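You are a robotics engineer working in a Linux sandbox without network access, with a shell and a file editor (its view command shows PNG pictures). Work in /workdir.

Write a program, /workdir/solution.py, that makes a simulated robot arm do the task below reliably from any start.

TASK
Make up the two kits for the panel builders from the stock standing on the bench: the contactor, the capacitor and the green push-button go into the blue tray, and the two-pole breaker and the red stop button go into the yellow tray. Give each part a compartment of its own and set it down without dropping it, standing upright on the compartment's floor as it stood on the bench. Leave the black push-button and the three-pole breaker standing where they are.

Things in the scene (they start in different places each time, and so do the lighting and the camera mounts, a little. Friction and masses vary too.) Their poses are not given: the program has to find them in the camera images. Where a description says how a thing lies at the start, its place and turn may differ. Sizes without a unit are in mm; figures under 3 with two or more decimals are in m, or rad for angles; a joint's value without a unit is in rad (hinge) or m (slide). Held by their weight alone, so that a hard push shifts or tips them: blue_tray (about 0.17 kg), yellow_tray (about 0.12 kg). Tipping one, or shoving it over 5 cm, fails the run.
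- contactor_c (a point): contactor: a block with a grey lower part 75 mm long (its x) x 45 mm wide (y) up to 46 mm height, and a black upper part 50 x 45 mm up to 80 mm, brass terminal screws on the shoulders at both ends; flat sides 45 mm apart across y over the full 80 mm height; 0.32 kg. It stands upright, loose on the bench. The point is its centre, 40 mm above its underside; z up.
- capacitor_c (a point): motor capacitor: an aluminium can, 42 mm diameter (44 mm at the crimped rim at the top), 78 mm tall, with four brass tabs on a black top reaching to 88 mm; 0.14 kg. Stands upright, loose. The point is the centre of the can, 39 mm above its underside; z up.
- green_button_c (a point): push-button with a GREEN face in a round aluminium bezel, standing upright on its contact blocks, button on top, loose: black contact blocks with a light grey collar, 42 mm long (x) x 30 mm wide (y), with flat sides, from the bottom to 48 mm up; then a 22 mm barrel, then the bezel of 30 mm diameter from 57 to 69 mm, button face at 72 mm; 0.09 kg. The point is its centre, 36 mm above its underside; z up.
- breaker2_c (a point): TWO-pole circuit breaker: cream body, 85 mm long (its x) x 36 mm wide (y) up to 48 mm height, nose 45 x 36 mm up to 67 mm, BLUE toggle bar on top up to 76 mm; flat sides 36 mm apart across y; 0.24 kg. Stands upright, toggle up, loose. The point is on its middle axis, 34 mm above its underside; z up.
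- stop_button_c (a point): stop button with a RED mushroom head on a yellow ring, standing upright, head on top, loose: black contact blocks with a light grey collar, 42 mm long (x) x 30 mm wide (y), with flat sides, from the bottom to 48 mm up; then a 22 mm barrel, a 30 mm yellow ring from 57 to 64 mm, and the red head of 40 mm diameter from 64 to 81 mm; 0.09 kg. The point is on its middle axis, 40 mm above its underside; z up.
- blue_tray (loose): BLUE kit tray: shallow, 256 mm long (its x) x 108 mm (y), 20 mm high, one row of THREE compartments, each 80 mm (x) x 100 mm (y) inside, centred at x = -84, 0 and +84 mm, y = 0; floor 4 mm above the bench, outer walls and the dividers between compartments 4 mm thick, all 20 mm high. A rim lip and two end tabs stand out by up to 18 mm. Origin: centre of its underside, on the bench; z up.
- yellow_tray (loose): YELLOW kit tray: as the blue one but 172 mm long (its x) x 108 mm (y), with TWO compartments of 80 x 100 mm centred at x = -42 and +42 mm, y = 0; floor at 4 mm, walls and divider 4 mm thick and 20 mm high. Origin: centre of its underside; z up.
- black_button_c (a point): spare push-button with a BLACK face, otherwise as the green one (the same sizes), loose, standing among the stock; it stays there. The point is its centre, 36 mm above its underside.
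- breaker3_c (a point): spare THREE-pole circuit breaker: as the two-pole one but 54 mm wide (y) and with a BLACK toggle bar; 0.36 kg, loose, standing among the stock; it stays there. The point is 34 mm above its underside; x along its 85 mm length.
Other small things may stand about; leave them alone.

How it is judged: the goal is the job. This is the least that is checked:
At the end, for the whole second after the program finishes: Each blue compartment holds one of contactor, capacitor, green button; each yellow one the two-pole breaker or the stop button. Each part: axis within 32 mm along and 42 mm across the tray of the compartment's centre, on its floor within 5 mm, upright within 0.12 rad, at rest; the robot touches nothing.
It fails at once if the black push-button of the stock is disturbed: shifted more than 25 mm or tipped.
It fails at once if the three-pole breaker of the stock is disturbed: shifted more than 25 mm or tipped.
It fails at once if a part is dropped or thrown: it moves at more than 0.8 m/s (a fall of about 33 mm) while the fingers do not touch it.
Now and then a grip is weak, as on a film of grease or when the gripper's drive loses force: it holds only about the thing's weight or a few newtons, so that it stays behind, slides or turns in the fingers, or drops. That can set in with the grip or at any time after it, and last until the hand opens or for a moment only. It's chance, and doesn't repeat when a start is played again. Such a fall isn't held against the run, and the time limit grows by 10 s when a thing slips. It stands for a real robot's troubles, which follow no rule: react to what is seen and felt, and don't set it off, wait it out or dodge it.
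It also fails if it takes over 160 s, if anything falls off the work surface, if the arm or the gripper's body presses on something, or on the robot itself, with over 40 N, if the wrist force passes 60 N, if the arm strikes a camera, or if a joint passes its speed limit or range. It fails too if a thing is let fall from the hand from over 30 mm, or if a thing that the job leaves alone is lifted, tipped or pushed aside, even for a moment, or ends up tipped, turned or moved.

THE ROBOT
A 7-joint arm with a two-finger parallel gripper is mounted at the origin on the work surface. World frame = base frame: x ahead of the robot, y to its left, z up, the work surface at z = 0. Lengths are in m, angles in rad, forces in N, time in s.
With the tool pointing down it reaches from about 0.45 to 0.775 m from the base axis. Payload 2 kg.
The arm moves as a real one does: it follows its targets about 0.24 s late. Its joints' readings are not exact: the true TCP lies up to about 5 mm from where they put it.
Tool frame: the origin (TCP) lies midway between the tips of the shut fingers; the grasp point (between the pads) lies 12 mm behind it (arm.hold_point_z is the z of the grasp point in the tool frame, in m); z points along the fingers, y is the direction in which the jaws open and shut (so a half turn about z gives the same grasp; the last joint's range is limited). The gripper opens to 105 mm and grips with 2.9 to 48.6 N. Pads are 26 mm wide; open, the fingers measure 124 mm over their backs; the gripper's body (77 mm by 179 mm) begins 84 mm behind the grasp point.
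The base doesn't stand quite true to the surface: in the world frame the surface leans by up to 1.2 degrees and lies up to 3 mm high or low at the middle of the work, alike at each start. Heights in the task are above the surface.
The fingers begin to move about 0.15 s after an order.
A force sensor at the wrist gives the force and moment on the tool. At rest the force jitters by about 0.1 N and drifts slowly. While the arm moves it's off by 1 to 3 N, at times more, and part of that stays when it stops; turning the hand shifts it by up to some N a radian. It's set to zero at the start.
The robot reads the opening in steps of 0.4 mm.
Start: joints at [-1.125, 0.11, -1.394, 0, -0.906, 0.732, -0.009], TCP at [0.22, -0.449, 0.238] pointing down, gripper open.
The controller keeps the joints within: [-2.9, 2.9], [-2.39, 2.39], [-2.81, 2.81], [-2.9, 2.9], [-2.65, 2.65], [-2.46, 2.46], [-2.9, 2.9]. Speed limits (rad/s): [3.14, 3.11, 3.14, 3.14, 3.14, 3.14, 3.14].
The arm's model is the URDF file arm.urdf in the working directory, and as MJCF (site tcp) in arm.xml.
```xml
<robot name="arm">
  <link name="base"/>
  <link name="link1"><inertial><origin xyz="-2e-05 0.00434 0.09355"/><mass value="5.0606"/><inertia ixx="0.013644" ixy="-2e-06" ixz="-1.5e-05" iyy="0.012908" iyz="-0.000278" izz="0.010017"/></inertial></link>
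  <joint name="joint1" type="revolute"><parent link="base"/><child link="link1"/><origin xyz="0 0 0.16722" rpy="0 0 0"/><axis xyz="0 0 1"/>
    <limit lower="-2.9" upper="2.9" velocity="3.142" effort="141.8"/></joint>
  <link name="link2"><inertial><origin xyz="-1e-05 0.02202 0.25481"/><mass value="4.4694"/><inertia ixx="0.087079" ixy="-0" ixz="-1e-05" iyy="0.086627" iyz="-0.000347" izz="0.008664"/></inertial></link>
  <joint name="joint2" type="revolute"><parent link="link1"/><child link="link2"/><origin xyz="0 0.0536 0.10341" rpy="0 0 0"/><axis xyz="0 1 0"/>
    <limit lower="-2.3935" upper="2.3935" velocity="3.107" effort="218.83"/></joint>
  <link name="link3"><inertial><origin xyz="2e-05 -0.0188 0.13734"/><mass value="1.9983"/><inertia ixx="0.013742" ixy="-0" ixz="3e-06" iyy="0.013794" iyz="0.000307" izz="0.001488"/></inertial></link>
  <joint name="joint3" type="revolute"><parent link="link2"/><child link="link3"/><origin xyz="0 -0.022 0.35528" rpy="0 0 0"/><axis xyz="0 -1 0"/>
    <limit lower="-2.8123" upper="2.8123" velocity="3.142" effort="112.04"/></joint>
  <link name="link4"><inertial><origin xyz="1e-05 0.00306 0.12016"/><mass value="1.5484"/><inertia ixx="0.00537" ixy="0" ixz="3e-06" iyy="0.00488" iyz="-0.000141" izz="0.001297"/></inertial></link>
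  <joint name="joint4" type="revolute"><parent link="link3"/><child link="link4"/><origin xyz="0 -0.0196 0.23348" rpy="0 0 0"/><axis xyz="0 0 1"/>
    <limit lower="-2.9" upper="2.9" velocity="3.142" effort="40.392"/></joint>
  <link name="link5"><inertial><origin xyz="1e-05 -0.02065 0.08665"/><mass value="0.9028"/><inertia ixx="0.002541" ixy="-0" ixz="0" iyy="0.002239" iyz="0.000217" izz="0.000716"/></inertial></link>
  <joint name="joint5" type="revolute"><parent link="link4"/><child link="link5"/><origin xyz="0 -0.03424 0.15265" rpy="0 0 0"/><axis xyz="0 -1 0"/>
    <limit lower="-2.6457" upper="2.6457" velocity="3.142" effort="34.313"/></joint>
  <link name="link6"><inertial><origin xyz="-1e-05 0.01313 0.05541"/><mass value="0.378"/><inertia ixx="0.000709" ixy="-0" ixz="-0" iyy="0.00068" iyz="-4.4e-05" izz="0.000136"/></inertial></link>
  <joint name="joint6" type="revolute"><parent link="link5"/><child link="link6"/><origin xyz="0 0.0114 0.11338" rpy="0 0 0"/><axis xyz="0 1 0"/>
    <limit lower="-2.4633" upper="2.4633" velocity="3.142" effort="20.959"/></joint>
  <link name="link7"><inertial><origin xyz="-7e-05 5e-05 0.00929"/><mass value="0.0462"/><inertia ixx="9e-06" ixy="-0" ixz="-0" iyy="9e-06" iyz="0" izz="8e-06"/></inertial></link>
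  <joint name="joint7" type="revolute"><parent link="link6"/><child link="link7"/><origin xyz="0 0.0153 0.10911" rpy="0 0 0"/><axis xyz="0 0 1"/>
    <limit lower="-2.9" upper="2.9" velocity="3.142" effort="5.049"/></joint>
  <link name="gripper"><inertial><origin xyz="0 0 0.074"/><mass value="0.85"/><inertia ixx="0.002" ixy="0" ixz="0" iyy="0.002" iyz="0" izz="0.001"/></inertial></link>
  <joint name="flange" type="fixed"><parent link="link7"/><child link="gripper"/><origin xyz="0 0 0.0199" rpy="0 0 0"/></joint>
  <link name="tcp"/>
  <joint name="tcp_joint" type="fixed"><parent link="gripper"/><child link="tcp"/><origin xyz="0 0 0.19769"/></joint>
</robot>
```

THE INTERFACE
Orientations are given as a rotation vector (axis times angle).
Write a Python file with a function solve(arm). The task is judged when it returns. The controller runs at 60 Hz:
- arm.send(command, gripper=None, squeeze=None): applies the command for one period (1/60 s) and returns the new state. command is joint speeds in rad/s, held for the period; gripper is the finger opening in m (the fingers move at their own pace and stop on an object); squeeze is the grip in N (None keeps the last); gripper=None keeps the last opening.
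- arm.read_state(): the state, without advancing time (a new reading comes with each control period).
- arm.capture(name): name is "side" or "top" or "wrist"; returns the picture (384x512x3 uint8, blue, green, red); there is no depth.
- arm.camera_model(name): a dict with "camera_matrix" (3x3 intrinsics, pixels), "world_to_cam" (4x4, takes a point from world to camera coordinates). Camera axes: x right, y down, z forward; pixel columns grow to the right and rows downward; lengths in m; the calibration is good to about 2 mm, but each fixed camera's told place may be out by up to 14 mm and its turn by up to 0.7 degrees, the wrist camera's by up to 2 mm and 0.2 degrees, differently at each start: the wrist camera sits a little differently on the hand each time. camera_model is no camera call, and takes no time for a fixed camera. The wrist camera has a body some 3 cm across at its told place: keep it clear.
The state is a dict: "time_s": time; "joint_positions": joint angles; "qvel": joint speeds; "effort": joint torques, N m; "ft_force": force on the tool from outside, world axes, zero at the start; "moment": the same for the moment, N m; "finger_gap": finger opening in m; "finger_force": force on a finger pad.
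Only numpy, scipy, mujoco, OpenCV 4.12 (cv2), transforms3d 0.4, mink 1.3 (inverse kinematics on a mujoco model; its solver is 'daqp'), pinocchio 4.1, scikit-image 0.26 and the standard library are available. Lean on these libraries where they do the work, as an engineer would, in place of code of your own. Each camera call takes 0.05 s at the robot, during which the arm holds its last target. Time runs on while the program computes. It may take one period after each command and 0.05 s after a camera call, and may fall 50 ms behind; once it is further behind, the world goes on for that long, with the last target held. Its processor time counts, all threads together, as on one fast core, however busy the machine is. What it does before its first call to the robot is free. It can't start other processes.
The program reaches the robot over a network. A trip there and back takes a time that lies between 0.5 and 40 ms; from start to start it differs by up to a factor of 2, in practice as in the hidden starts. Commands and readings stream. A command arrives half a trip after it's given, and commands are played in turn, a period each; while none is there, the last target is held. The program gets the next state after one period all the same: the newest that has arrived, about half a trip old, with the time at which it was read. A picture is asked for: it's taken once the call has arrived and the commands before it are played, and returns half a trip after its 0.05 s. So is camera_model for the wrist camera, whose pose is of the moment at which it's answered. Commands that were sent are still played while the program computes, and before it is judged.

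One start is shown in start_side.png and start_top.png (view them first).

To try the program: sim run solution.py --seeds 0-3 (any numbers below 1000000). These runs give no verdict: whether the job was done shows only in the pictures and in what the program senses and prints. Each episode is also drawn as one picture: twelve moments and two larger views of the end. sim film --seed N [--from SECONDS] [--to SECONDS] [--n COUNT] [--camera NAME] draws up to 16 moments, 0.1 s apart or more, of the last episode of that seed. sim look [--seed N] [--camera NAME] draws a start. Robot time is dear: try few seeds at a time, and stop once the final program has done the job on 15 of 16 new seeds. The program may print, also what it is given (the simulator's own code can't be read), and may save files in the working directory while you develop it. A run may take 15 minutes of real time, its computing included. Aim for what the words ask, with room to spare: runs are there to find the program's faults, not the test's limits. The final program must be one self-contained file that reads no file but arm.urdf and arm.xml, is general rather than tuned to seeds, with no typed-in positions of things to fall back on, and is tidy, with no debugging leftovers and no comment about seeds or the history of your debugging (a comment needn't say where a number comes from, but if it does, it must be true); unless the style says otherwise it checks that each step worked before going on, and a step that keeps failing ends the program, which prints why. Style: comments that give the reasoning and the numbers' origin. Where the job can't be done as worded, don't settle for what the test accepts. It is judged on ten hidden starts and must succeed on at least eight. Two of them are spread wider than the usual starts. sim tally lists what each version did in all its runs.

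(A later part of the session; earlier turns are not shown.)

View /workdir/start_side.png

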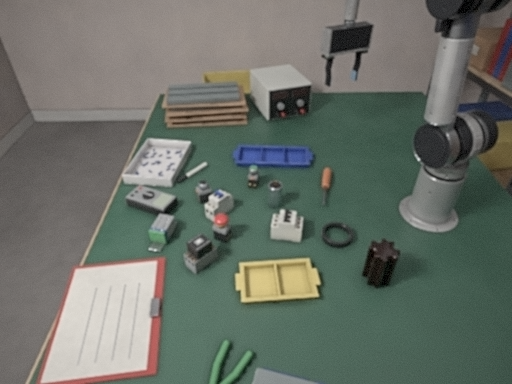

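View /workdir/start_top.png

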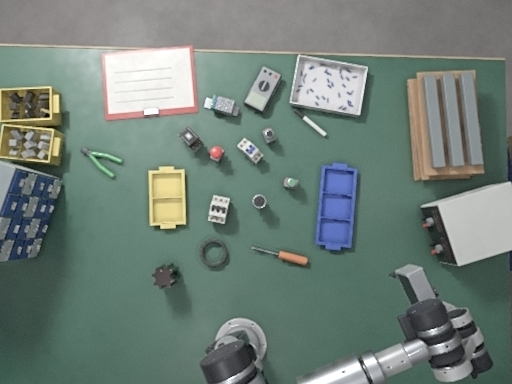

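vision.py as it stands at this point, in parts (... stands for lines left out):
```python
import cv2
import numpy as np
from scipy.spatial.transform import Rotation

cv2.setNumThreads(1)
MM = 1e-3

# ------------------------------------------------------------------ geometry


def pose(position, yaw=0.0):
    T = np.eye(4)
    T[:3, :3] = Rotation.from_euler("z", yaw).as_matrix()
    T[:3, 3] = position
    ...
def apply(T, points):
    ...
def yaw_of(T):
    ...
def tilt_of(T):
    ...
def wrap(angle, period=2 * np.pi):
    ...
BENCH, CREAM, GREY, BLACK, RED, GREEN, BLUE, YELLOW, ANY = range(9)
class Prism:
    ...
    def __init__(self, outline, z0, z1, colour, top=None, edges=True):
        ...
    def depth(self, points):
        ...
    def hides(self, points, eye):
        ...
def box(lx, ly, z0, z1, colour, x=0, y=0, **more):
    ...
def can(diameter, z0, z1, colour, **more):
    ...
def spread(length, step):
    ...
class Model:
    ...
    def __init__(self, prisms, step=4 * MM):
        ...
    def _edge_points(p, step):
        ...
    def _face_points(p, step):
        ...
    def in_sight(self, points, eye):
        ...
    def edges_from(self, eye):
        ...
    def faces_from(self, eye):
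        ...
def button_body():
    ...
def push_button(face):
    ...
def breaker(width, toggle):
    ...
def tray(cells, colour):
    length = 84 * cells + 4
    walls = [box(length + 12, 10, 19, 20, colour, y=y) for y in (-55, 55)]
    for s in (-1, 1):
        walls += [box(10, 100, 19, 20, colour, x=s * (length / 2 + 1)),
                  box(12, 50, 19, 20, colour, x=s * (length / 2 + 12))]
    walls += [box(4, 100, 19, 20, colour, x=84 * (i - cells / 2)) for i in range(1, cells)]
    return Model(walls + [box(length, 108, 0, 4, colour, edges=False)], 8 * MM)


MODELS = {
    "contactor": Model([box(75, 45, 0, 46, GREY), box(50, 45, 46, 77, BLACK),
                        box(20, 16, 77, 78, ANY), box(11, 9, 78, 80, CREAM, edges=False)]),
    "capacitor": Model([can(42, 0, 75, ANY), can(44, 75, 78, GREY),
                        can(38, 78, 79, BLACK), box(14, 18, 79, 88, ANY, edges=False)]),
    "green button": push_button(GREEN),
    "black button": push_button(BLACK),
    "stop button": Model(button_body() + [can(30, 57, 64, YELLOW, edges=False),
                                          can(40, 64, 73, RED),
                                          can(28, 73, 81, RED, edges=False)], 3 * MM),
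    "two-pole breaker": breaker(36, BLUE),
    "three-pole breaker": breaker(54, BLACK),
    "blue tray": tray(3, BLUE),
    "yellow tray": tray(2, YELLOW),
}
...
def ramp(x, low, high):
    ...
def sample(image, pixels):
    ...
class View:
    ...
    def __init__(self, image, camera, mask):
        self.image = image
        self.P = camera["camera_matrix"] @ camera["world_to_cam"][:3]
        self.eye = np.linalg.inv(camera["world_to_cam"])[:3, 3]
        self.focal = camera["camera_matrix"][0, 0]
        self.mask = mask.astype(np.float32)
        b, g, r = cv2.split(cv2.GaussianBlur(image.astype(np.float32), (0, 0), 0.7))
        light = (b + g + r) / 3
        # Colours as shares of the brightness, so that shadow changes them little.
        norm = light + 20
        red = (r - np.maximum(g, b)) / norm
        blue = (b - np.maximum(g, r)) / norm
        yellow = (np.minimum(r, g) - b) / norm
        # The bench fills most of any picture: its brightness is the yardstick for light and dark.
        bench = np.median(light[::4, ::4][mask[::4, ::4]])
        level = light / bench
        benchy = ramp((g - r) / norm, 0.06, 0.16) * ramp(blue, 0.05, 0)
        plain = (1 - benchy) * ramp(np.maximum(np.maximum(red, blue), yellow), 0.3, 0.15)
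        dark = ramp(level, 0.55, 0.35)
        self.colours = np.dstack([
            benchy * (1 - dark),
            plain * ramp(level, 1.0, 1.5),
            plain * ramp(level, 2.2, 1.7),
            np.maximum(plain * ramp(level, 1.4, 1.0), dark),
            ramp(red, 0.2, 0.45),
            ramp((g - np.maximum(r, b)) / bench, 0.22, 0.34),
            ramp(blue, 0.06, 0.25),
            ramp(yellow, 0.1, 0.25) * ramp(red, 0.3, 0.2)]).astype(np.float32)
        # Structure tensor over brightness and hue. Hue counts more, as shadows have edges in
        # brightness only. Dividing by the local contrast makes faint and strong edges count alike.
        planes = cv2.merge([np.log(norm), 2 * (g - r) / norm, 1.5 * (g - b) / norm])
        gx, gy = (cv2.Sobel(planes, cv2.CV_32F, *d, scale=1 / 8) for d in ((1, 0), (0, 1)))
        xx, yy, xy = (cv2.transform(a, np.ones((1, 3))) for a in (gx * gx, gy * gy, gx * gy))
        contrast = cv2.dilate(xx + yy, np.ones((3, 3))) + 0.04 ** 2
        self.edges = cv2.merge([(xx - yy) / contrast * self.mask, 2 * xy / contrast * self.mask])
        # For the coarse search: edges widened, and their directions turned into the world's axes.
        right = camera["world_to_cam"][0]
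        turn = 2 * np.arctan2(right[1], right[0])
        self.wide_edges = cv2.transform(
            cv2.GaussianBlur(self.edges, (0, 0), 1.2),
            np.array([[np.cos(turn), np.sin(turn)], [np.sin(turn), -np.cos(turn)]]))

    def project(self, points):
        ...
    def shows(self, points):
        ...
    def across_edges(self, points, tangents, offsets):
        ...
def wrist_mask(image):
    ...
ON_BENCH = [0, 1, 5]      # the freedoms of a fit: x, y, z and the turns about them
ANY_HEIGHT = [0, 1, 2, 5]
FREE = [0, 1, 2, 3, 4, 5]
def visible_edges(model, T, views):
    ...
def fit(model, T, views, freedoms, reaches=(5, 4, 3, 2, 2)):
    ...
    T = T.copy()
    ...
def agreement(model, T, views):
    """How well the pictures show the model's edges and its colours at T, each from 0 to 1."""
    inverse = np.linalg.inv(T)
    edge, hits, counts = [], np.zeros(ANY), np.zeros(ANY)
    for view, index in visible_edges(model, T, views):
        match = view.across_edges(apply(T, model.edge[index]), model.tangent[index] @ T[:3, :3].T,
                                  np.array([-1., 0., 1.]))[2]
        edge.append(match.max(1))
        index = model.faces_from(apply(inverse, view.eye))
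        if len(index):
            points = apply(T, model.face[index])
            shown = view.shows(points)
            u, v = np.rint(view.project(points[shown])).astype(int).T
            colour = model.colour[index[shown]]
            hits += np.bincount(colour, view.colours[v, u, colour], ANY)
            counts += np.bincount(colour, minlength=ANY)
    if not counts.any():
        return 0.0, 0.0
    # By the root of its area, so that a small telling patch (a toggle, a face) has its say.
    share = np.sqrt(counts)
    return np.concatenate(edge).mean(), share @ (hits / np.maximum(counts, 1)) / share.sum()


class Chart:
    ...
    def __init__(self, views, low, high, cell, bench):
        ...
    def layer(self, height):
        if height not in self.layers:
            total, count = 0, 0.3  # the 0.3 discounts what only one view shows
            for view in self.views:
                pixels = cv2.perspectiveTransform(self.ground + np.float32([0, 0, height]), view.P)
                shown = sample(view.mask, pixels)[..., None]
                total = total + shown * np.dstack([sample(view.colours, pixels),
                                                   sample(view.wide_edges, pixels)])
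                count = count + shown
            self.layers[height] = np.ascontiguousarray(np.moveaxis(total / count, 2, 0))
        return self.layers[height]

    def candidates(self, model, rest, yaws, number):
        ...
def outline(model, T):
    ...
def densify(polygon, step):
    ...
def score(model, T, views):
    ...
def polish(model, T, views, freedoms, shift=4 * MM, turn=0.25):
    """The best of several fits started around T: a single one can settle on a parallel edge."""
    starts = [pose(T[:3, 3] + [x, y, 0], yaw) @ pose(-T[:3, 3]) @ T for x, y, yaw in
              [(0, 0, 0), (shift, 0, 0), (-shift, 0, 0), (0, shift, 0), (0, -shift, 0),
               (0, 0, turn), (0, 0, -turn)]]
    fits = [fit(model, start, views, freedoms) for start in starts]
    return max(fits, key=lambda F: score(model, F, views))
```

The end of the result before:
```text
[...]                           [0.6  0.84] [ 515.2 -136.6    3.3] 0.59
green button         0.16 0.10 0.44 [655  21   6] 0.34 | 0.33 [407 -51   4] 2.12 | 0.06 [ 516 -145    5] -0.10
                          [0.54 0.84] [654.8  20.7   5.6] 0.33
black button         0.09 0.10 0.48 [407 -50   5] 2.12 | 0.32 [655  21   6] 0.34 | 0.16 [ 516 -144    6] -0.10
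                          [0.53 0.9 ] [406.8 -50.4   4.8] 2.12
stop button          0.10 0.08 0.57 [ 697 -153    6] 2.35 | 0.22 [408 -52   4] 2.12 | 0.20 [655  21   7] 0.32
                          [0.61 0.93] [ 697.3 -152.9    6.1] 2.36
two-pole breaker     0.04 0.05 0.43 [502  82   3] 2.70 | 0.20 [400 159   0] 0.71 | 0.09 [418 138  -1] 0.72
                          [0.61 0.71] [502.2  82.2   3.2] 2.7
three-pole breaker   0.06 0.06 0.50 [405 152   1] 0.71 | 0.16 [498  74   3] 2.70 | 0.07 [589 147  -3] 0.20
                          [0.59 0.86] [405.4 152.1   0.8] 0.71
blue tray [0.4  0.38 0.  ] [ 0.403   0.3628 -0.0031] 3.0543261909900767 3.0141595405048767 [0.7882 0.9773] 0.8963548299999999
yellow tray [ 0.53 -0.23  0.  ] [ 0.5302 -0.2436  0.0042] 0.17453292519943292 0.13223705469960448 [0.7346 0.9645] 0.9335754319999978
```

```bash
cd /workdir; python - <<'E'
s=open('vision.py').read()
def rep(a,b):
    global s
    assert s.count(a)==1,a
    s=s.replace(a,b)
rep('''import cv2
import numpy as np
from scipy.spatial.transform import Rotation
''','''import cv2
import mink
import mujoco
import numpy as np
from scipy import ndimage
from scipy.spatial.transform import Rotation
from skimage.graph import MCP_Geometric
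''')
a=s.index("    starts = [pose(T[:3, 3] + [x"); b=s.index("    fits = [")
s=s[:a]+'''    moves = np.vstack([np.zeros(4), np.diag([shift, shift, shift, turn]),
                       -np.diag([shift, shift, shift, turn])])
    starts = [pose(T[:3, 3] + m[:3], m[3]) @ pose(-T[:3, 3]) @ T
              for m in moves if m[2] == 0 or 2 in freedoms]
'''+s[b:]
rep("self.colours = np.dstack([","self.colours = cv2.merge([cv2.convertScaleAbs(c, alpha=255) for c in (")
rep("ramp(red, 0.3, 0.2)]).astype(np.float32)","ramp(red, 0.3, 0.2))])")
rep("view.colours[v, u, colour], ANY)","view.colours[v, u, colour] / 255, ANY)")
rep("np.dstack([sample(view.colours, pixels),","np.dstack([sample(view.colours, pixels) / np.float32(255),")
open('vision.py','w').write(s)
E
cat > motion.py <<'E'


# -------------------------------------------------------------------- motion

DT = 1 / 60
OPEN = 105 * MM


def hand_pose(hand):
    """The TCP's pose for (x, y, z, yaw, pitch): pointing down, then pitched about the jaw axis."""
    T = pose(hand[:3])
    T[:3, :3] = Rotation.from_euler("ZXY", [hand[3], np.pi, hand[4]]).as_matrix()
    return T


def yaw_room(hand):
    """How far the last joint is from its stops (2.9 rad) in this pose. It is in the middle of its
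    range when the tool's x axis points at the base."""
    hand = np.atleast_2d(hand)
    return (2.9 - abs(hand[:, 3] - np.pi - np.arctan2(hand[:, 1], hand[:, 0]))).min()


def timed(waypoints, speed, accel, lever, rounding=0.0):
    """Hand poses, one per period, along the waypoints from rest to rest. A turn counts as the
    way of a point `lever` from the axis; corners are rounded over about `rounding`."""
    scale = np.array([1, 1, 1, lever, lever])
    points = np.array(waypoints) * scale
    way = np.r_[0, np.cumsum(np.linalg.norm(np.diff(points, axis=0), axis=1) + 1e-9)]
    even = np.linspace(0, way[-1], int(way[-1] / MM) + 3)
    points = np.c_[tuple(np.interp(even, way, column) for column in points.T)]
    if rounding:
        pad = int(4 * rounding / MM) + 1
        points = np.pad(points, ((pad, pad), (0, 0)), "reflect", reflect_type="odd")
        points = ndimage.gaussian_filter1d(points, rounding / MM, axis=0)[pad:-pad]
    steps = np.linalg.norm(np.diff(points, axis=0), axis=1) + 1e-12
    heading = np.diff(points, axis=0) / steps[:, None]
    bend = np.linalg.norm(np.diff(heading, axis=0), axis=1) / steps[1:]
    v = np.r_[0, np.minimum(speed, np.sqrt(0.5 * accel / (bend + 1e-6))), 0]
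    for i in range(1, len(v)):
        v[i] = min(v[i], np.sqrt(v[i - 1] ** 2 + 2 * accel * steps[i - 1]))
    for i in range(len(v) - 2, -1, -1):
        v[i] = min(v[i], np.sqrt(v[i + 1] ** 2 + 2 * accel * steps[i]))
    clock = np.r_[0, np.cumsum(2 * steps / (v[1:] + v[:-1]))]
    ticks = np.arange(1, int(clock[-1] / DT) + 2) * DT
    return np.c_[tuple(np.interp(ticks, clock, column) for column in points.T)] / scale


class Robot:
    """Moves the hand. `hand` is the pose last ordered, `q` the joint target that goes with it."""

    def __init__(self, arm):
        self.arm = arm
        model = mujoco.MjModel.from_xml_path("arm.xml")
        self.ik, self.fk = mink.Configuration(model), mink.Configuration(model)
        self.reach = mink.FrameTask("tcp", "site", position_cost=1, orientation_cost=0.5)
        # The spare freedom keeps the forearm untwisted and the wrist bent as at the start. The
        # same place then gets the same joint angles, and so the same error in their readings.
        self.posture = mink.PostureTask(model, cost=np.array([0, 0, 0, 3, 3, 0, 0]) * 1e-3)
        self.limits = [mink.ConfigurationLimit(model, min_distance_from_limits=0.03)]
        self.state = arm.read_state()
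        self.q = np.array(self.state["joint_positions"])
        self.posture.set_target(self.q)
        T = self.tcp()
        middle = np.pi + np.arctan2(T[1, 3], T[0, 3])
        self.hand = np.r_[T[:3, 3], middle + wrap(yaw_of(T) - middle), 0]

    @property
    def time(self):
        return self.state["time_s"]

    @property
    def force(self):
        return np.array(self.state["ft_force"])

    def tcp(self):
        self.fk.update(self.state["joint_positions"])
        return self.fk.get_transform_frame_to_world("tcp", "site").as_matrix()

    def joints_for(self, hand, q, rounds=2):
        self.ik.update(q)
        self.reach.set_target(mink.SE3.from_matrix(hand_pose(hand)))
        for _ in range(rounds):
            velocity = mink.solve_ik(self.ik, [self.reach, self.posture], 1.0, "daqp",
                                     damping=1e-4, limits=self.limits)
            self.ik.integrate_inplace(velocity, 1.0)
        return self.ik.q.copy()

    def step(self, hand):
        speeds = (self.joints_for(hand, self.q) - self.q) / DT
        speeds /= max(1, abs(speeds).max() / 2.4)  # three quarters of the joints' limit
        self.state = self.arm.send(speeds)
        self.q = self.q + speeds * DT
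        self.hand = np.array(hand)

    def rest(self, seconds, **gripper):
        """Stand still; returns the mean force."""
        forces = []
        for _ in range(max(1, round(seconds / DT))):
            self.state = self.arm.send(np.zeros(7), **gripper)
            forces.append(self.force)
        return np.mean(forces, axis=0)

    def lag(self):
        return np.linalg.norm(self.tcp()[:3, 3] - self.hand[:3])

    def settle(self, within=2 * MM, stop=None):
        """Wait for the arm to catch up with its target. False if `stop` cut that short."""
        for _ in range(50):
            self.rest(DT)
            if stop and stop():
                self.halt()
                return False
            if self.lag() < within and abs(self.state["joint_positions"] - self.q).max() < 3 * within:
                break
        return True

    def halt(self):
        """Stop where the arm is now: its target is a quarter of a second ahead of it."""
        T = self.tcp()
        here = np.r_[T[:3, 3], self.hand[3] + wrap(yaw_of(T) - self.hand[3]), self.hand[4]]
        for hand in np.linspace(self.hand, here, 4)[1:]:
            self.step(hand)

    def follow(self, hands, stop=None):
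        """Play the poses. False if `stop` cut that short."""
        for hand in hands:
            self.step(hand)
            if stop and stop():
                self.halt()
                return False
        return True

    def line(self, goal, speed, accel=0.8, stop=None):
        return self.follow(timed([self.hand, goal], speed, accel, 0.2), stop)

    def at_height(self, z):
        return np.r_[self.hand[:2], z, self.hand[3:]]

    def travel(self, goal, safe):
        """Go to a pose with an empty hand, sideways only at the height `safe` or above."""
        way = [self.hand, self.at_height(max(self.hand[2], safe)),
               np.r_[goal[:2], max(goal[2], safe), goal[3:]], goal]
        self.follow(timed(way, 0.42, 1.2, 0.2, rounding=6 * MM))

    def jaws(self, gap, squeeze=None):
        """Order an opening and wait until the fingers have stopped."""
        self.rest(0.25, gripper=gap, squeeze=squeeze)
        gaps = []
        while len(gaps) < 7 or (abs(gaps[-1] - gaps[-7]) > 0.5 * MM and len(gaps) < 90):
            self.rest(DT)
            gaps.append(self.state["finger_gap"])
        return gaps[-1]

    def picture(self):
        """The wrist picture with its camera; the arm should be at rest."""
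        return self.arm.capture("wrist"), self.arm.camera_model("wrist")

    def view(self):
        self.settle()
        image, camera = self.picture()
        return View(image, camera, wrist_mask(image))


# ------------------------------------------------------------------ the floor

CELL = 4 * MM
FLOOR_LOW, FLOOR_HIGH = np.array([0.24, -0.6]), np.array([0.86, 0.6])
TALL = 90 * MM        # above the tallest part, the capacitor
TRAY_HEIGHT = 20 * MM
FINGER = 17 * MM      # a finger is 10 mm thick at its tip and, as the wrist camera shows, 16 higher up
PAD = 26 * MM


def rectangle(lx, ly, y=0.0):
    return np.array([[-1, -1], [1, -1], [1, 1], [-1, 1]]) * [lx / 2, ly / 2] + [0, y]


def turned(polygon, yaw):
    return polygon @ pose(0, yaw)[:2, :2].T


def fingers_outline(gap):
    return [rectangle(PAD, FINGER, side * (gap + FINGER) / 2) for side in (-1, 1)]


def paint(grid, polygon, low):
    """Fill a convex polygon into a grid whose first index runs along x."""
    cv2.fillConvexPoly(grid, np.rint((polygon - low)[:, ::-1] / CELL * 16).astype(np.int32), 1,
                       shift=4)


def floor_grid(polygons):
    grid = np.zeros(np.ceil((FLOOR_HIGH - FLOOR_LOW) / CELL - 1e-6).astype(int), np.uint8)
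    for polygon in polygons:
        paint(grid, polygon, FLOOR_LOW)
    return grid


def distance_to(grid):
    return cv2.distanceTransform(1 - grid, cv2.DIST_L2, cv2.DIST_MASK_PRECISE) * CELL


def clearance(distances, polygons, xy, yaw):
    """The least distance from the polygons, put at xy and yaw, to an obstacle."""
    points = np.vstack([densify(p, CELL) for p in polygons] + [p.mean(0) for p in polygons])
    cells = (turned(points, yaw) + xy - FLOOR_LOW) / CELL
    return ndimage.map_coordinates(distances, cells.T, order=1, mode="nearest").min()


class Router:
    """Ways over the bench for a held part, in x, y and yaw, round whatever stands tall.

    A part is carried a finger's breadth above the bench rather than over the others: if the grip
    gives, it comes down upright and on nothing else. Passing over things is dear, not forbidden.
    """

    TURNS = np.radians(np.arange(-105, 106, 15))
    STRIDE = 2           # the search uses every other cell
    GAP = 8 * MM         # nearer than this, a thing is passed over and not by
    HOVER = 13 * MM      # the underside's height above whatever it passes over

    def __init__(self, tall, trays, load, start):
        self.tall, self.trays, self.load, self.start = tall, trays, load, start
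        costs = []
        for turn in self.TURNS:
            kernel = np.zeros((35, 35), np.uint8)
            for polygon in load:
                paint(kernel, turned(polygon, start[3] + turn), -17 * CELL)
            near, over = (cv2.erode(d, kernel)[::self.STRIDE, ::self.STRIDE] for d in (tall, trays))
            costs.append(1 + 3 * ramp(near, 0.03, 0.014) + 40 * ramp(near, 0.014, 0.008)
                         + 3 * ramp(over, 0.02, 0.008))
        costs = np.dstack(costs)
        x, y = np.indices(costs.shape[:2]) * self.STRIDE * CELL + FLOOR_LOW[:, None, None]
        radius = np.hypot(x, y)
        costs += 100 * (ramp(radius, 0.77, 0.79) + ramp(radius, 0.39, 0.36))[..., None]
        self.search = MCP_Geometric(costs, sampling=(1, 1, 1.5))
        self.costs = self.search.find_costs([self._cell(start[:2], 0)])[0]

    def _cell(self, xy, turn):
        i, j = np.rint((xy - FLOOR_LOW) / (self.STRIDE * CELL)).astype(int)
        return i, j, abs(self.TURNS - turn).argmin()

    def cost(self, xy, turn):
        return self.costs[self._cell(xy, turn)]

    def way(self, xy, turn):
        """Rows of x, y, height of the underside above the bench, and turn since the start."""
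        cells = np.array(self.search.traceback(self._cell(xy, turn)))
        path = np.c_[FLOOR_LOW + cells[:, :2] * self.STRIDE * CELL, self.TURNS[cells[:, 2]]]
        path = np.vstack([[*self.start[:2], 0], path[1:-1], [*xy, turn]])
        along = np.r_[0, np.cumsum(np.linalg.norm(np.diff(path, axis=0) * [1, 1, 0.05], axis=1))]
        even = np.linspace(0, along[-1], int(along[-1] / (2 * MM)) + 2)
        path = np.c_[tuple(np.interp(even, along, column) for column in path.T)]
        path = np.pad(path, ((30, 30), (0, 0)), "reflect", reflect_type="odd")
        path = ndimage.gaussian_filter1d(path, 6, axis=0)[30:-30]
        near, over = (np.array([clearance(d, self.load, p[:2], self.start[3] + p[2]) for p in path])
                      for d in (self.tall, self.trays))
        # Where it stands or is to stand closer than GAP to something, rising would not help.
        ends = np.minimum(np.arange(len(path)), np.arange(len(path))[::-1])
        allowed = np.where(np.arange(len(path)) == ends, near[0], near[-1]) - MM
        allowed = np.where(ends < 15, np.clip(allowed, 4 * MM, self.GAP), self.GAP)
        below = np.where(near < allowed, TALL, np.where(over < 1.5 * self.GAP, TRAY_HEIGHT, 0))
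        # No dips between obstacles, and ramps in place of steps.
        below = np.minimum(np.maximum.accumulate(below), np.maximum.accumulate(below[::-1])[::-1])
        slope = -3 * MM * abs(np.arange(-30, 31))
        below = ndimage.grey_dilation(ndimage.maximum_filter1d(below, 9), structure=slope,
                                      mode="nearest")
        return np.c_[path[:, :2], below + self.HOVER, path[:, 2]]
E
cat > task.py <<'E'


# -------------------------------------------------------------------- the job


class Kind:
    """How a part is handled: its tray, its width across the jaws, the width the open jaws must
    pass, the height of the fingertips above its underside, and the turn between the yaws at
    which it may stand in a compartment."""

    def __init__(self, tray, width, girth, tips, period):
        self.tray, self.period = tray, period
        self.width, self.girth, self.tips = width * MM, girth * MM, tips * MM


PARTS = {
    "contactor": Kind("blue tray", 45, 45, 32, np.pi),
    "capacitor": Kind("blue tray", 42, 44, 32, np.pi / 2),
    "green button": Kind("blue tray", 30, 30, 21, np.pi / 2),
    "two-pole breaker": Kind("yellow tray", 36, 36, 28, np.pi),
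    "stop button": Kind("yellow tray", 30, 40, 19, np.pi / 2),
}
SPARES = ("black button", "three-pole breaker")
TRAYS = {"blue tray": (-84 * MM, 0, 84 * MM), "yellow tray": (-42 * MM, 42 * MM)}
TRAY_FLOOR = 4 * MM
SAFE = 0.135
SQUEEZE = 35
FOUND = 0.25


class Failure(Exception):
    """A step did not work."""


class Job:
    def __init__(self, arm):
        self.robot = Robot(arm)
        self.poses = {}
        self.placed = {}
        self.plane = np.zeros(3)

    def say(self, text):
        print(f"{self.robot.time:6.1f} s  {text}")

    def bench(self, x, y):
        return self.plane[0] + self.plane[1] * (x - 0.55) + self.plane[2] * y

    def look_from(self, xy, z, yaw):
        """A view with the camera, 66 mm ahead of the TCP and 24 mm aside, above xy."""
        tcp = xy + turned(np.array([0.066, -0.024]), yaw)
        tcp = tcp * np.clip(np.linalg.norm(tcp), 0.36, 0.75) / np.linalg.norm(tcp)
        self.robot.travel(np.r_[tcp, z, yaw, 0], SAFE + self.bench(*tcp))
        return self.robot.view()

    def survey(self):
        arm = self.robot.arm
        image = arm.capture("top")
        top = View(image, arm.camera_model("top"), np.ones(image.shape[:2], bool))
        chart = Chart([top], FLOOR_LOW, FLOOR_HIGH, 5 * MM, self.bench)
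        for name in TRAYS:
            self.poses[name] = chart.candidates(MODELS[name], np.eye(4),
                                                np.arange(0, np.pi, np.pi / 36), 1)[0]
        right, left = sorted((self.poses[name][:2, 3] for name in TRAYS), key=lambda p: p[1])
        spots = [right + [-0.06, 0.03], right + [0.04, 0.03],
                 (0.66, -0.08), (0.55, -0.08), (0.43, -0.08), (0.43, 0.1), (0.55, 0.1), (0.66, 0.1),
                 left + [0.04, -0.03], left + [-0.06, -0.03]]
        views = [self.look_from(np.array(spot), 0.28, np.pi) for spot in spots]
        for name in TRAYS:
            model, T = MODELS[name], self.poses[name]
            chart = Chart(views, T[:2, 3] - 0.2, T[:2, 3] + 0.2, 3 * MM, self.bench)
            T = chart.candidates(model, np.eye(4), yaw_of(T) + np.arange(-0.24, 0.25, 0.03), 1)[0]
            self.poses[name] = T = polish(model, T, views, ANY_HEIGHT, turn=0.03)
            self.say(f"{name} {T[:3,3].round(4)} {yaw_of(T):.3f} {score(model, T, views):.2f}")
            if score(model, T, views) < FOUND:
                raise Failure(f"the {name} is not to be seen")
        chart = Chart(views, (0.3, -0.36), (0.8, 0.36), 3 * MM, self.bench)
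        guesses = []
        for name in (*PARTS, *SPARES):
            model = MODELS[name]
            for T in chart.candidates(model, np.eye(4), np.arange(0, np.pi, np.pi / 12), 4):
                T = fit(model, T, views, ANY_HEIGHT)
                guesses.append((score(model, T, views), name, T))
        for value, name, T in sorted(guesses, key=lambda g: -g[0]):
            taken = [P[:2, 3] for other, P in self.poses.items() if other not in TRAYS]
            if name not in self.poses and value > 0.7 * FOUND and all(
                    np.linalg.norm(T[:2, 3] - xy) > 0.04 for xy in taken):
                T = polish(MODELS[name], T, views, ANY_HEIGHT)
                if score(MODELS[name], T, views) > FOUND:
                    self.poses[name] = T
                    self.say(f"{name} {T[:3,3].round(4)} {yaw_of(T):.3f} {score(MODELS[name], T, views):.2f}")
        missing = [name for name in PARTS if name not in self.poses]
        if missing:
            raise Failure("not to be seen: " + ", ".join(missing))
        x, y, z = np.array([T[:3, 3] for T in self.poses.values()]).T
        A = np.c_[np.ones(len(x)), x - 0.55, y]
        self.plane = np.linalg.solve(A.T @ A + np.diag([0, 0.01, 0.01]), A.T @ z)
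        self.say(f"plane {self.plane}")
        self.map_clutter(views)

    def map_clutter(self, views):
        """Whatever is neither bench in some view nor a known thing is clutter, taken to be tall."""
        ground = Chart(views, FLOOR_LOW, FLOOR_HIGH, CELL, self.bench).ground
        free, seen = 0, 0
        for view in views:
            pixels = cv2.perspectiveTransform(ground + np.float32([0, 0, 10 * MM]), view.P)
            shown = sample(view.mask, pixels)
            free = np.maximum(free, shown * sample(view.colours[..., BENCH], pixels))
            seen = np.maximum(seen, shown)
        known = distance_to(floor_grid(outline(MODELS[n], T) for n, T in self.poses.items()))
        clutter = ((free < 100) & (known > 14 * MM)).astype(np.uint8)
        self.clutter = cv2.morphologyEx(clutter, cv2.MORPH_OPEN, np.ones((2, 2)))

    def obstacles(self, but):
        tall = floor_grid(outline(MODELS[name], T) for name, T in self.poses.items()
                          if name not in TRAYS and name != but)
        trays = floor_grid(apply(self.poses[name], p.corners[:4])[:, :2]
                           for name in TRAYS for p in MODELS[name].prisms)
        return distance_to(tall | self.clutter), distance_to(trays)

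    def compartment(self, tray, index):
        return self.poses[tray] @ pose([TRAYS[tray][index], 0, TRAY_FLOOR])

    def plan(self, name):
        kind, T = PARTS[name], self.poses[name]
        xy = T[:2, 3]
        tall, trays = self.obstacles(name)
        across = yaw_of(self.poses[kind.tray]) + np.pi / 2
        yaws = across + np.arange(12) * np.pi / 12 if name == "capacitor" else [yaw_of(T)]
        options = []
        for yaw in yaws:
            for spare in np.arange(5, 13) * MM:
                room = clearance(tall, fingers_outline(kind.girth + 2 * spare), xy, yaw)
                options.append((min(room, spare) + 0.1 * min(room, 0.02)
                                - 1e-4 * abs(wrap(yaw - across, np.pi / 2)), room, yaw,
                                kind.girth + 2 * spare))
        _, room, yaw, gap = max(options)
        load = [outline(MODELS[name], np.eye(4))] + fingers_outline(kind.width)
        router = Router(tall, trays, load, np.r_[xy, 0, yaw])
        goals = []
        for index in range(len(TRAYS[kind.tray])):
            if (kind.tray, index) not in self.placed.values():
                spot = self.compartment(kind.tray, index)[:2, 3]
                turn = wrap(across - yaw, kind.period)
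                goals.append((router.cost(spot, turn), index, turn))
        cost, index, turn = min(goals)
        cost += 3000 * ramp(room, 8 * MM, 0)
        return dict(cost=cost, name=name, yaw=yaw, gap=gap, index=index, turn=turn, router=router,
                    room=room)

    def move(self, plan):
        robot, name = self.robot, plan["name"]
        kind, model = PARTS[name], MODELS[name]
        T = self.poses[name]
        goal = self.compartment(kind.tray, plan["index"])
        way = plan["router"].way(goal[:2, 3], plan["turn"])
        yaws = [plan["yaw"] % np.pi + k * np.pi for k in (-1, 0, 1, 2)]
        yaw = max(yaws, key=lambda a: min(0.5, yaw_room(way + [0, 0, 0, a])) - 0.02 * abs(a - robot.hand[3]))
        self.say(f"{name}: cost {plan['cost']:.0f} room {plan['room']:.4f} gap {plan['gap']:.3f} yaw {yaw:.2f} turn {plan['turn']:.2f} top {way[:,2].max():.3f} len {len(way)*2} yawroom {yaw_room(way + [0, 0, 0, yaw]):.2f}")
        robot.rest(DT, gripper=plan["gap"], squeeze=SQUEEZE)
        view = self.look_from(T[:2, 3] + turned(np.array([0, 0.024]), yaw), T[2, 3] + SAFE, yaw)
        F = polish(model, T, [view], ON_BENCH, shift=3 * MM, turn=0.1)
        self.say(f"  close look {((F[:3,3]-T[:3,3])*1e3).round(1)} {wrap(yaw_of(F)-yaw_of(T)):.3f} {score(model,F,[view]):.2f}")
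        self.poses[name] = T = F
        if name != "capacitor":
            yaw += wrap(yaw_of(T) - yaw, np.pi)
        grasp = np.r_[T[:2, 3], T[2, 3] + kind.tips, yaw, 0]
        robot.line(np.r_[grasp[:2], T[2, 3] + 0.105, yaw, 0], 0.3)
        robot.settle(3 * MM)
        before = robot.rest(0.05)
        pressed = lambda: robot.force[2] - before[2] > 6
        if not (robot.line(grasp, 0.12, 0.5, pressed) and robot.settle(stop=pressed)):
            raise Failure("the fingers met something")
        empty = robot.rest(0.1)
        gap = robot.jaws(0, SQUEEZE)
        self.say(f"  gap {gap:.4f} force {robot.state['finger_force']:.1f} {(robot.rest(.05)-empty).round(1)}")
        robot.picture()
        hands = np.c_[way[:, :2], self.bench(*way[:, :2].T) + way[:, 2] + kind.tips, yaw + way[:, 3],
                      np.zeros(len(way))]
        fade = np.linspace(1, 0, len(way))[:, None]
        hands[:, :2] += fade * (grasp[:2] - way[0, :2])
        hands[:, 3] += (1 - fade[:, 0]) * wrap(yaw_of(goal) + np.pi / 2 - hands[-1, 3], np.pi / 2)
        robot.line(hands[0], 0.08, 0.4)
        robot.settle()
        self.say(f"  lifted {(robot.rest(.1)-empty).round(2)}")
        robot.picture()
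        robot.follow(timed(hands, 0.13, 0.3, 0.08, rounding=4 * MM))
        view = robot.view()
        G = polish(MODELS[kind.tray], self.poses[kind.tray], [view], ON_BENCH, shift=3 * MM, turn=0.02)
        self.say(f"  tray look {((G[:3,3]-self.poses[kind.tray][:3,3])*1e3).round(1)} {wrap(yaw_of(G)-yaw_of(self.poses[kind.tray])):.3f} {score(MODELS[kind.tray],G,[view]):.2f}")
        floor = goal[2, 3] + kind.tips
        before = robot.rest(0.1)
        touched = lambda: robot.force[2] - before[2] > 5
        if robot.line(robot.at_height(floor + 8 * MM), 0.04, 0.4, touched):
            robot.line(robot.at_height(floor - 12 * MM), 0.015, 0.4, touched)
        f = robot.rest(0.15)
        self.say(f"  down {1e3*(robot.tcp()[2,3]-floor):.1f} {(f-before).round(1)} gap {robot.state['finger_gap']:.4f}")
        robot.jaws(kind.girth + 16 * MM)
        self.poses[name] = pose(goal[:3, 3], robot.hand[3])
        self.placed[name] = (kind.tray, plan["index"])
        robot.line(robot.at_height(goal[2, 3] + 0.1), 0.2)
        view = self.look_from(goal[:2, 3] + turned(np.array([0, 0.024]), robot.hand[3]), goal[2, 3] + SAFE, robot.hand[3])
        F = polish(model, self.poses[name], [view], ON_BENCH)
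        G = polish(MODELS[kind.tray], self.poses[kind.tray], [view], ON_BENCH, shift=3 * MM, turn=0.02)
        rel = np.linalg.inv(G @ pose([TRAYS[kind.tray][plan['index']], 0, TRAY_FLOOR])) @ F
        self.say(f"  placed at {(rel[:3,3]*1e3).round(1)} {wrap(yaw_of(rel), np.pi/2):.3f} {score(model,F,[view]):.2f}")

    def run(self):
        self.survey()
        while len(self.placed) < len(PARTS):
            plans = [self.plan(name) for name in PARTS if name not in self.placed]
            self.move(min(plans, key=lambda p: p["cost"]))


def solve(arm):
    try:
        Job(arm).run()
    except Failure as failure:
        print("Gave up:", failure)
E
cat > harness.py <<'E'


import pickle, hashlib, traceback, os
class Spy:
    def __init__(s, arm): s.a=arm; s.log=[]; s.pics=[]; s.t=0; s.q=np.zeros(7); s.hold_point_z=arm.hold_point_z
    def read_state(s): return s.a.read_state()
    def send(s,c,gripper=None,squeeze=None):
        st=s.a.send(c,gripper=gripper,squeeze=squeeze); s.t=st['time_s']; s.q=s.q+np.array(c)/60
        s.log.append(np.r_[s.t,st['finger_gap'],st['finger_force'],st['ft_force'],st['moment'],st['joint_positions'],s.q]); return st
    def capture(s,n):
        im=s.a.capture(n); s.pics.append(dict(name=n,im=im,t=s.t)); return im
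    def camera_model(s,n):
        c=s.a.camera_model(n)
        if s.pics and s.pics[-1]['name']==n: s.pics[-1].update(c)
        return c
_solve=solve; _jobs=[]; _init=Job.__init__
def _i(self,*a): _jobs.append(self); _init(self,*a)
Job.__init__=_i
def solve(arm):
    spy=Spy(arm)
    try: _solve(spy)
    except Exception: print(traceback.format_exc())
    key=hashlib.md5(spy.pics[0]['im'].tobytes()).hexdigest()[:5]; print('log',key)
    j=_jobs[0]
    pickle.dump(dict(log=np.array(spy.log),pics=spy.pics,poses=j.poses,clutter=getattr(j,'clutter',None)),open(f'data/r_{key}.pkl','wb'))
E
cat > build.sh <<'E'
cat vision.py motion.py task.py > solution.py; cat solution.py harness.py > dev.py
E
sh build.sh; sim run dev.py --seeds 0
```

```text
seed 0: ran (92.81 s, 7.0 s of it while the program computed)
  peaks (forces smoothed over 0.04 s; joint_speed as a share of its limit): {'wrist_N': 18.5, 'joint_speed': 0.64}
  printed:
      13.5 s  blue tray [ 0.5012  0.304  -0.0008] 3.008 0.72
      13.5 s  yellow tray [ 0.4583 -0.303   0.0045] 0.070 0.70
      13.5 s  three-pole breaker [ 0.651  -0.1239  0.0063] 2.862 0.54
      13.5 s  stop button [0.5636 0.0193 0.0054] 0.353 0.53
      13.5 s  contactor [0.4416 0.1153 0.0061] 1.283 0.53
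      13.5 s  black button [ 0.5405 -0.1025  0.0069] 2.354 0.51
      13.5 s  capacitor [0.4547 0.0166 0.0043] 0.922 0.49
      13.5 s  green button [ 0.5433 -0.1782  0.0041] 1.526 0.47
      13.5 s  two-pole breaker [0.6169 0.1495 0.0032] 2.325 0.40
      13.5 s  plane [ 0.00442699  0.00289373 -0.00701956]
      13.5 s  contactor: cost 69 room 0.0468 gap 0.069 yaw 4.42 turn 0.15 top 0.033 len 220 yawroom 1.72
      19.0 s    close look [ 3.3 -2.1 -0. ] 0.015 0.53
      21.8 s    gap 0.0449 force 34.9 [-0.  -0.2  0.8]
      22.6 s    lifted [-0.07 -0.35 -3.15]
      26.0 s    tray look [ 2.4 -1.6 -0. ] -0.004 0.64
      27.6 s    down 5.2 [-3.4  1.3 18.9] gap 0.0449
      29.8 s    placed at [ 4.3 -2.1 -0. ] 0.008 0.61
      29.8 s  capacitor: cost 82 room 0.0713 gap 0.068 yaw 3.01 turn 0.00 top 0.033 len 310 yawroom 2.22
      32.2 s    close look [-1.1 -0.3  0. ] 0.022 0.49
      35.1 s    gap 0.0408 force 35.0 [0.2 0.3 0.5]
      35.9 s    lifted [-0.43  0.11 -1.58]
      39.7 s    tray look [2.4 0.1 0. ] -0.006 0.79
      41.6 s    down 1.4 [-2.5 -0.5 19. ] gap 0.0408
      43.8 s    placed at [ 1.  -0.3 -0. ] -0.022 0.64
      43.8 s  stop button: cost 89 room 0.0565 gap 0.064 yaw 3.49 turn -0.28 top 0.033 len 408 yawroom 2.18
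      46.0 s    close look [ 1.1 -1.5  0. ] 0.035 0.64
      49.1 s    gap 0.0309 force 33.8 [ 0.1 -0.1  3. ]
      50.0 s    lifted [ 0.23 -0.01 -1.32]
      54.6 s    tray look [ 0.6 -3.2  0. ] 0.000 0.75
      56.4 s    down 2.3 [-2.  -0.1 19. ] gap 0.0309
      58.7 s    placed at [ 0.   1.4 -0. ] -0.006 0.51
      58.7 s  green button: cost 122 room 0.0352 gap 0.054 yaw 4.67 turn -0.09 top 0.033 len 602 yawroom 1.04
      60.9 s    close look [ 4.  -1.6  0. ] 0.026 0.58
      63.8 s    gap 0.0298 force 35.0 [0.1 0.  0.6]
      64.6 s    lifted [-0.19  0.11 -0.84]
      71.1 s    tray look [ 3.3 -1.9  0. ] -0.005 0.66
      73.0 s    down 1.6 [-2.   0.8 13.2] gap 0.0298
      75.3 s    placed at [ 5.2 -2.3 -0. ] 0.014 0.56
      75.3 s  two-pole breaker: cost 119 room 0.0937 gap 0.060 yaw 5.47 turn -0.68 top 0.033 len 566 yawroom 0.50
      77.0 s    close look [ 7.1 -0.9 -0. ] -0.001 0.55
      80.0 s    gap 0.0357 force 35.0 [-0.  -0.1  0.5]
      80.8 s    lifted [-0.01  0.06 -2.5 ]
      87.4 s    tray look [ 0.1 -4.4  0. ] 0.007 0.59
      89.2 s    down 2.0 [-2.4  0.1 15.1] gap 0.0357
      91.3 s    placed at [-2.6  3.5 -0. ] -0.002 0.53
    log d853d
seed 0 drawn, picture: /workdir/pics/film_9_0.png
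1 run
```

View /workdir/pics/film_9_0.png

```bash
cd /workdir; cat > t3.py <<'E'
import pickle,sys,cv2,numpy as np
r=pickle.load(open(f'data/r_{sys.argv[1]}.pkl','rb'))
P=r['pics'][11:]
im=[cv2.putText(cv2.resize(p['im'],(307,230),interpolation=cv2.INTER_AREA),'%.1f'%p['t'],(5,20),0,.6,(0,255,255),2) for p in P]
while len(im)%5: im.append(im[0]*0)
cv2.imwrite('m.png',np.vstack([np.hstack(im[i:i+5]) for i in range(0,len(im),5)]))
E
python t3.py d853d; python -c "import matplotlib; print(1)"
```

View /workdir/m.png

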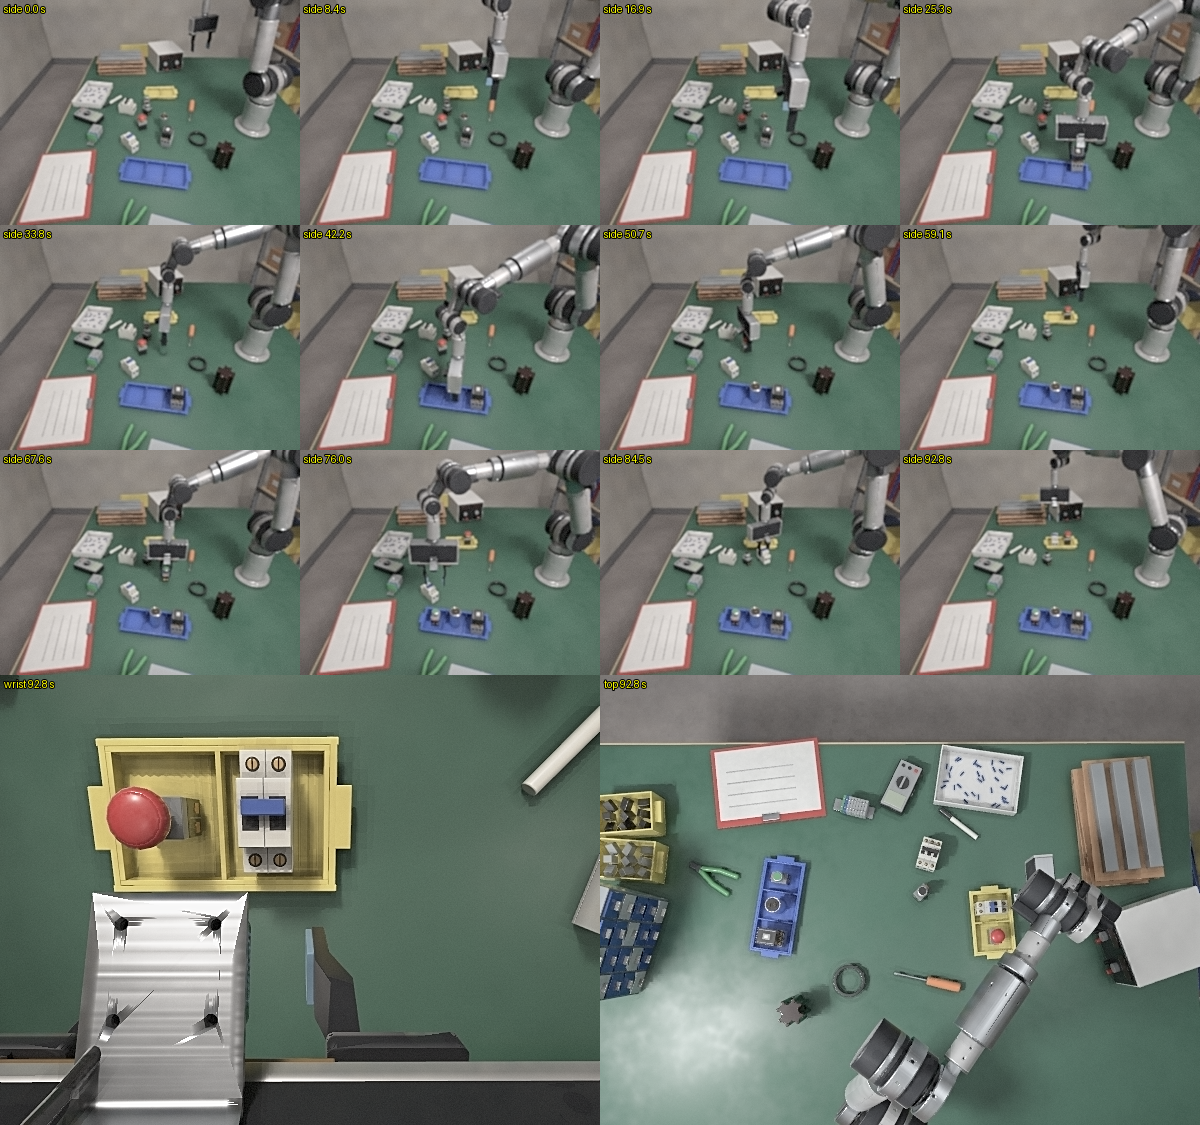

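```text
Traceback (most recent call last):
  File "<string>", line 1, in <module>
    import matplotlib; print(1)
    ^^^^^^^^^^^^^^^^^
ModuleNotFoundError: No module named 'matplotlib'
```

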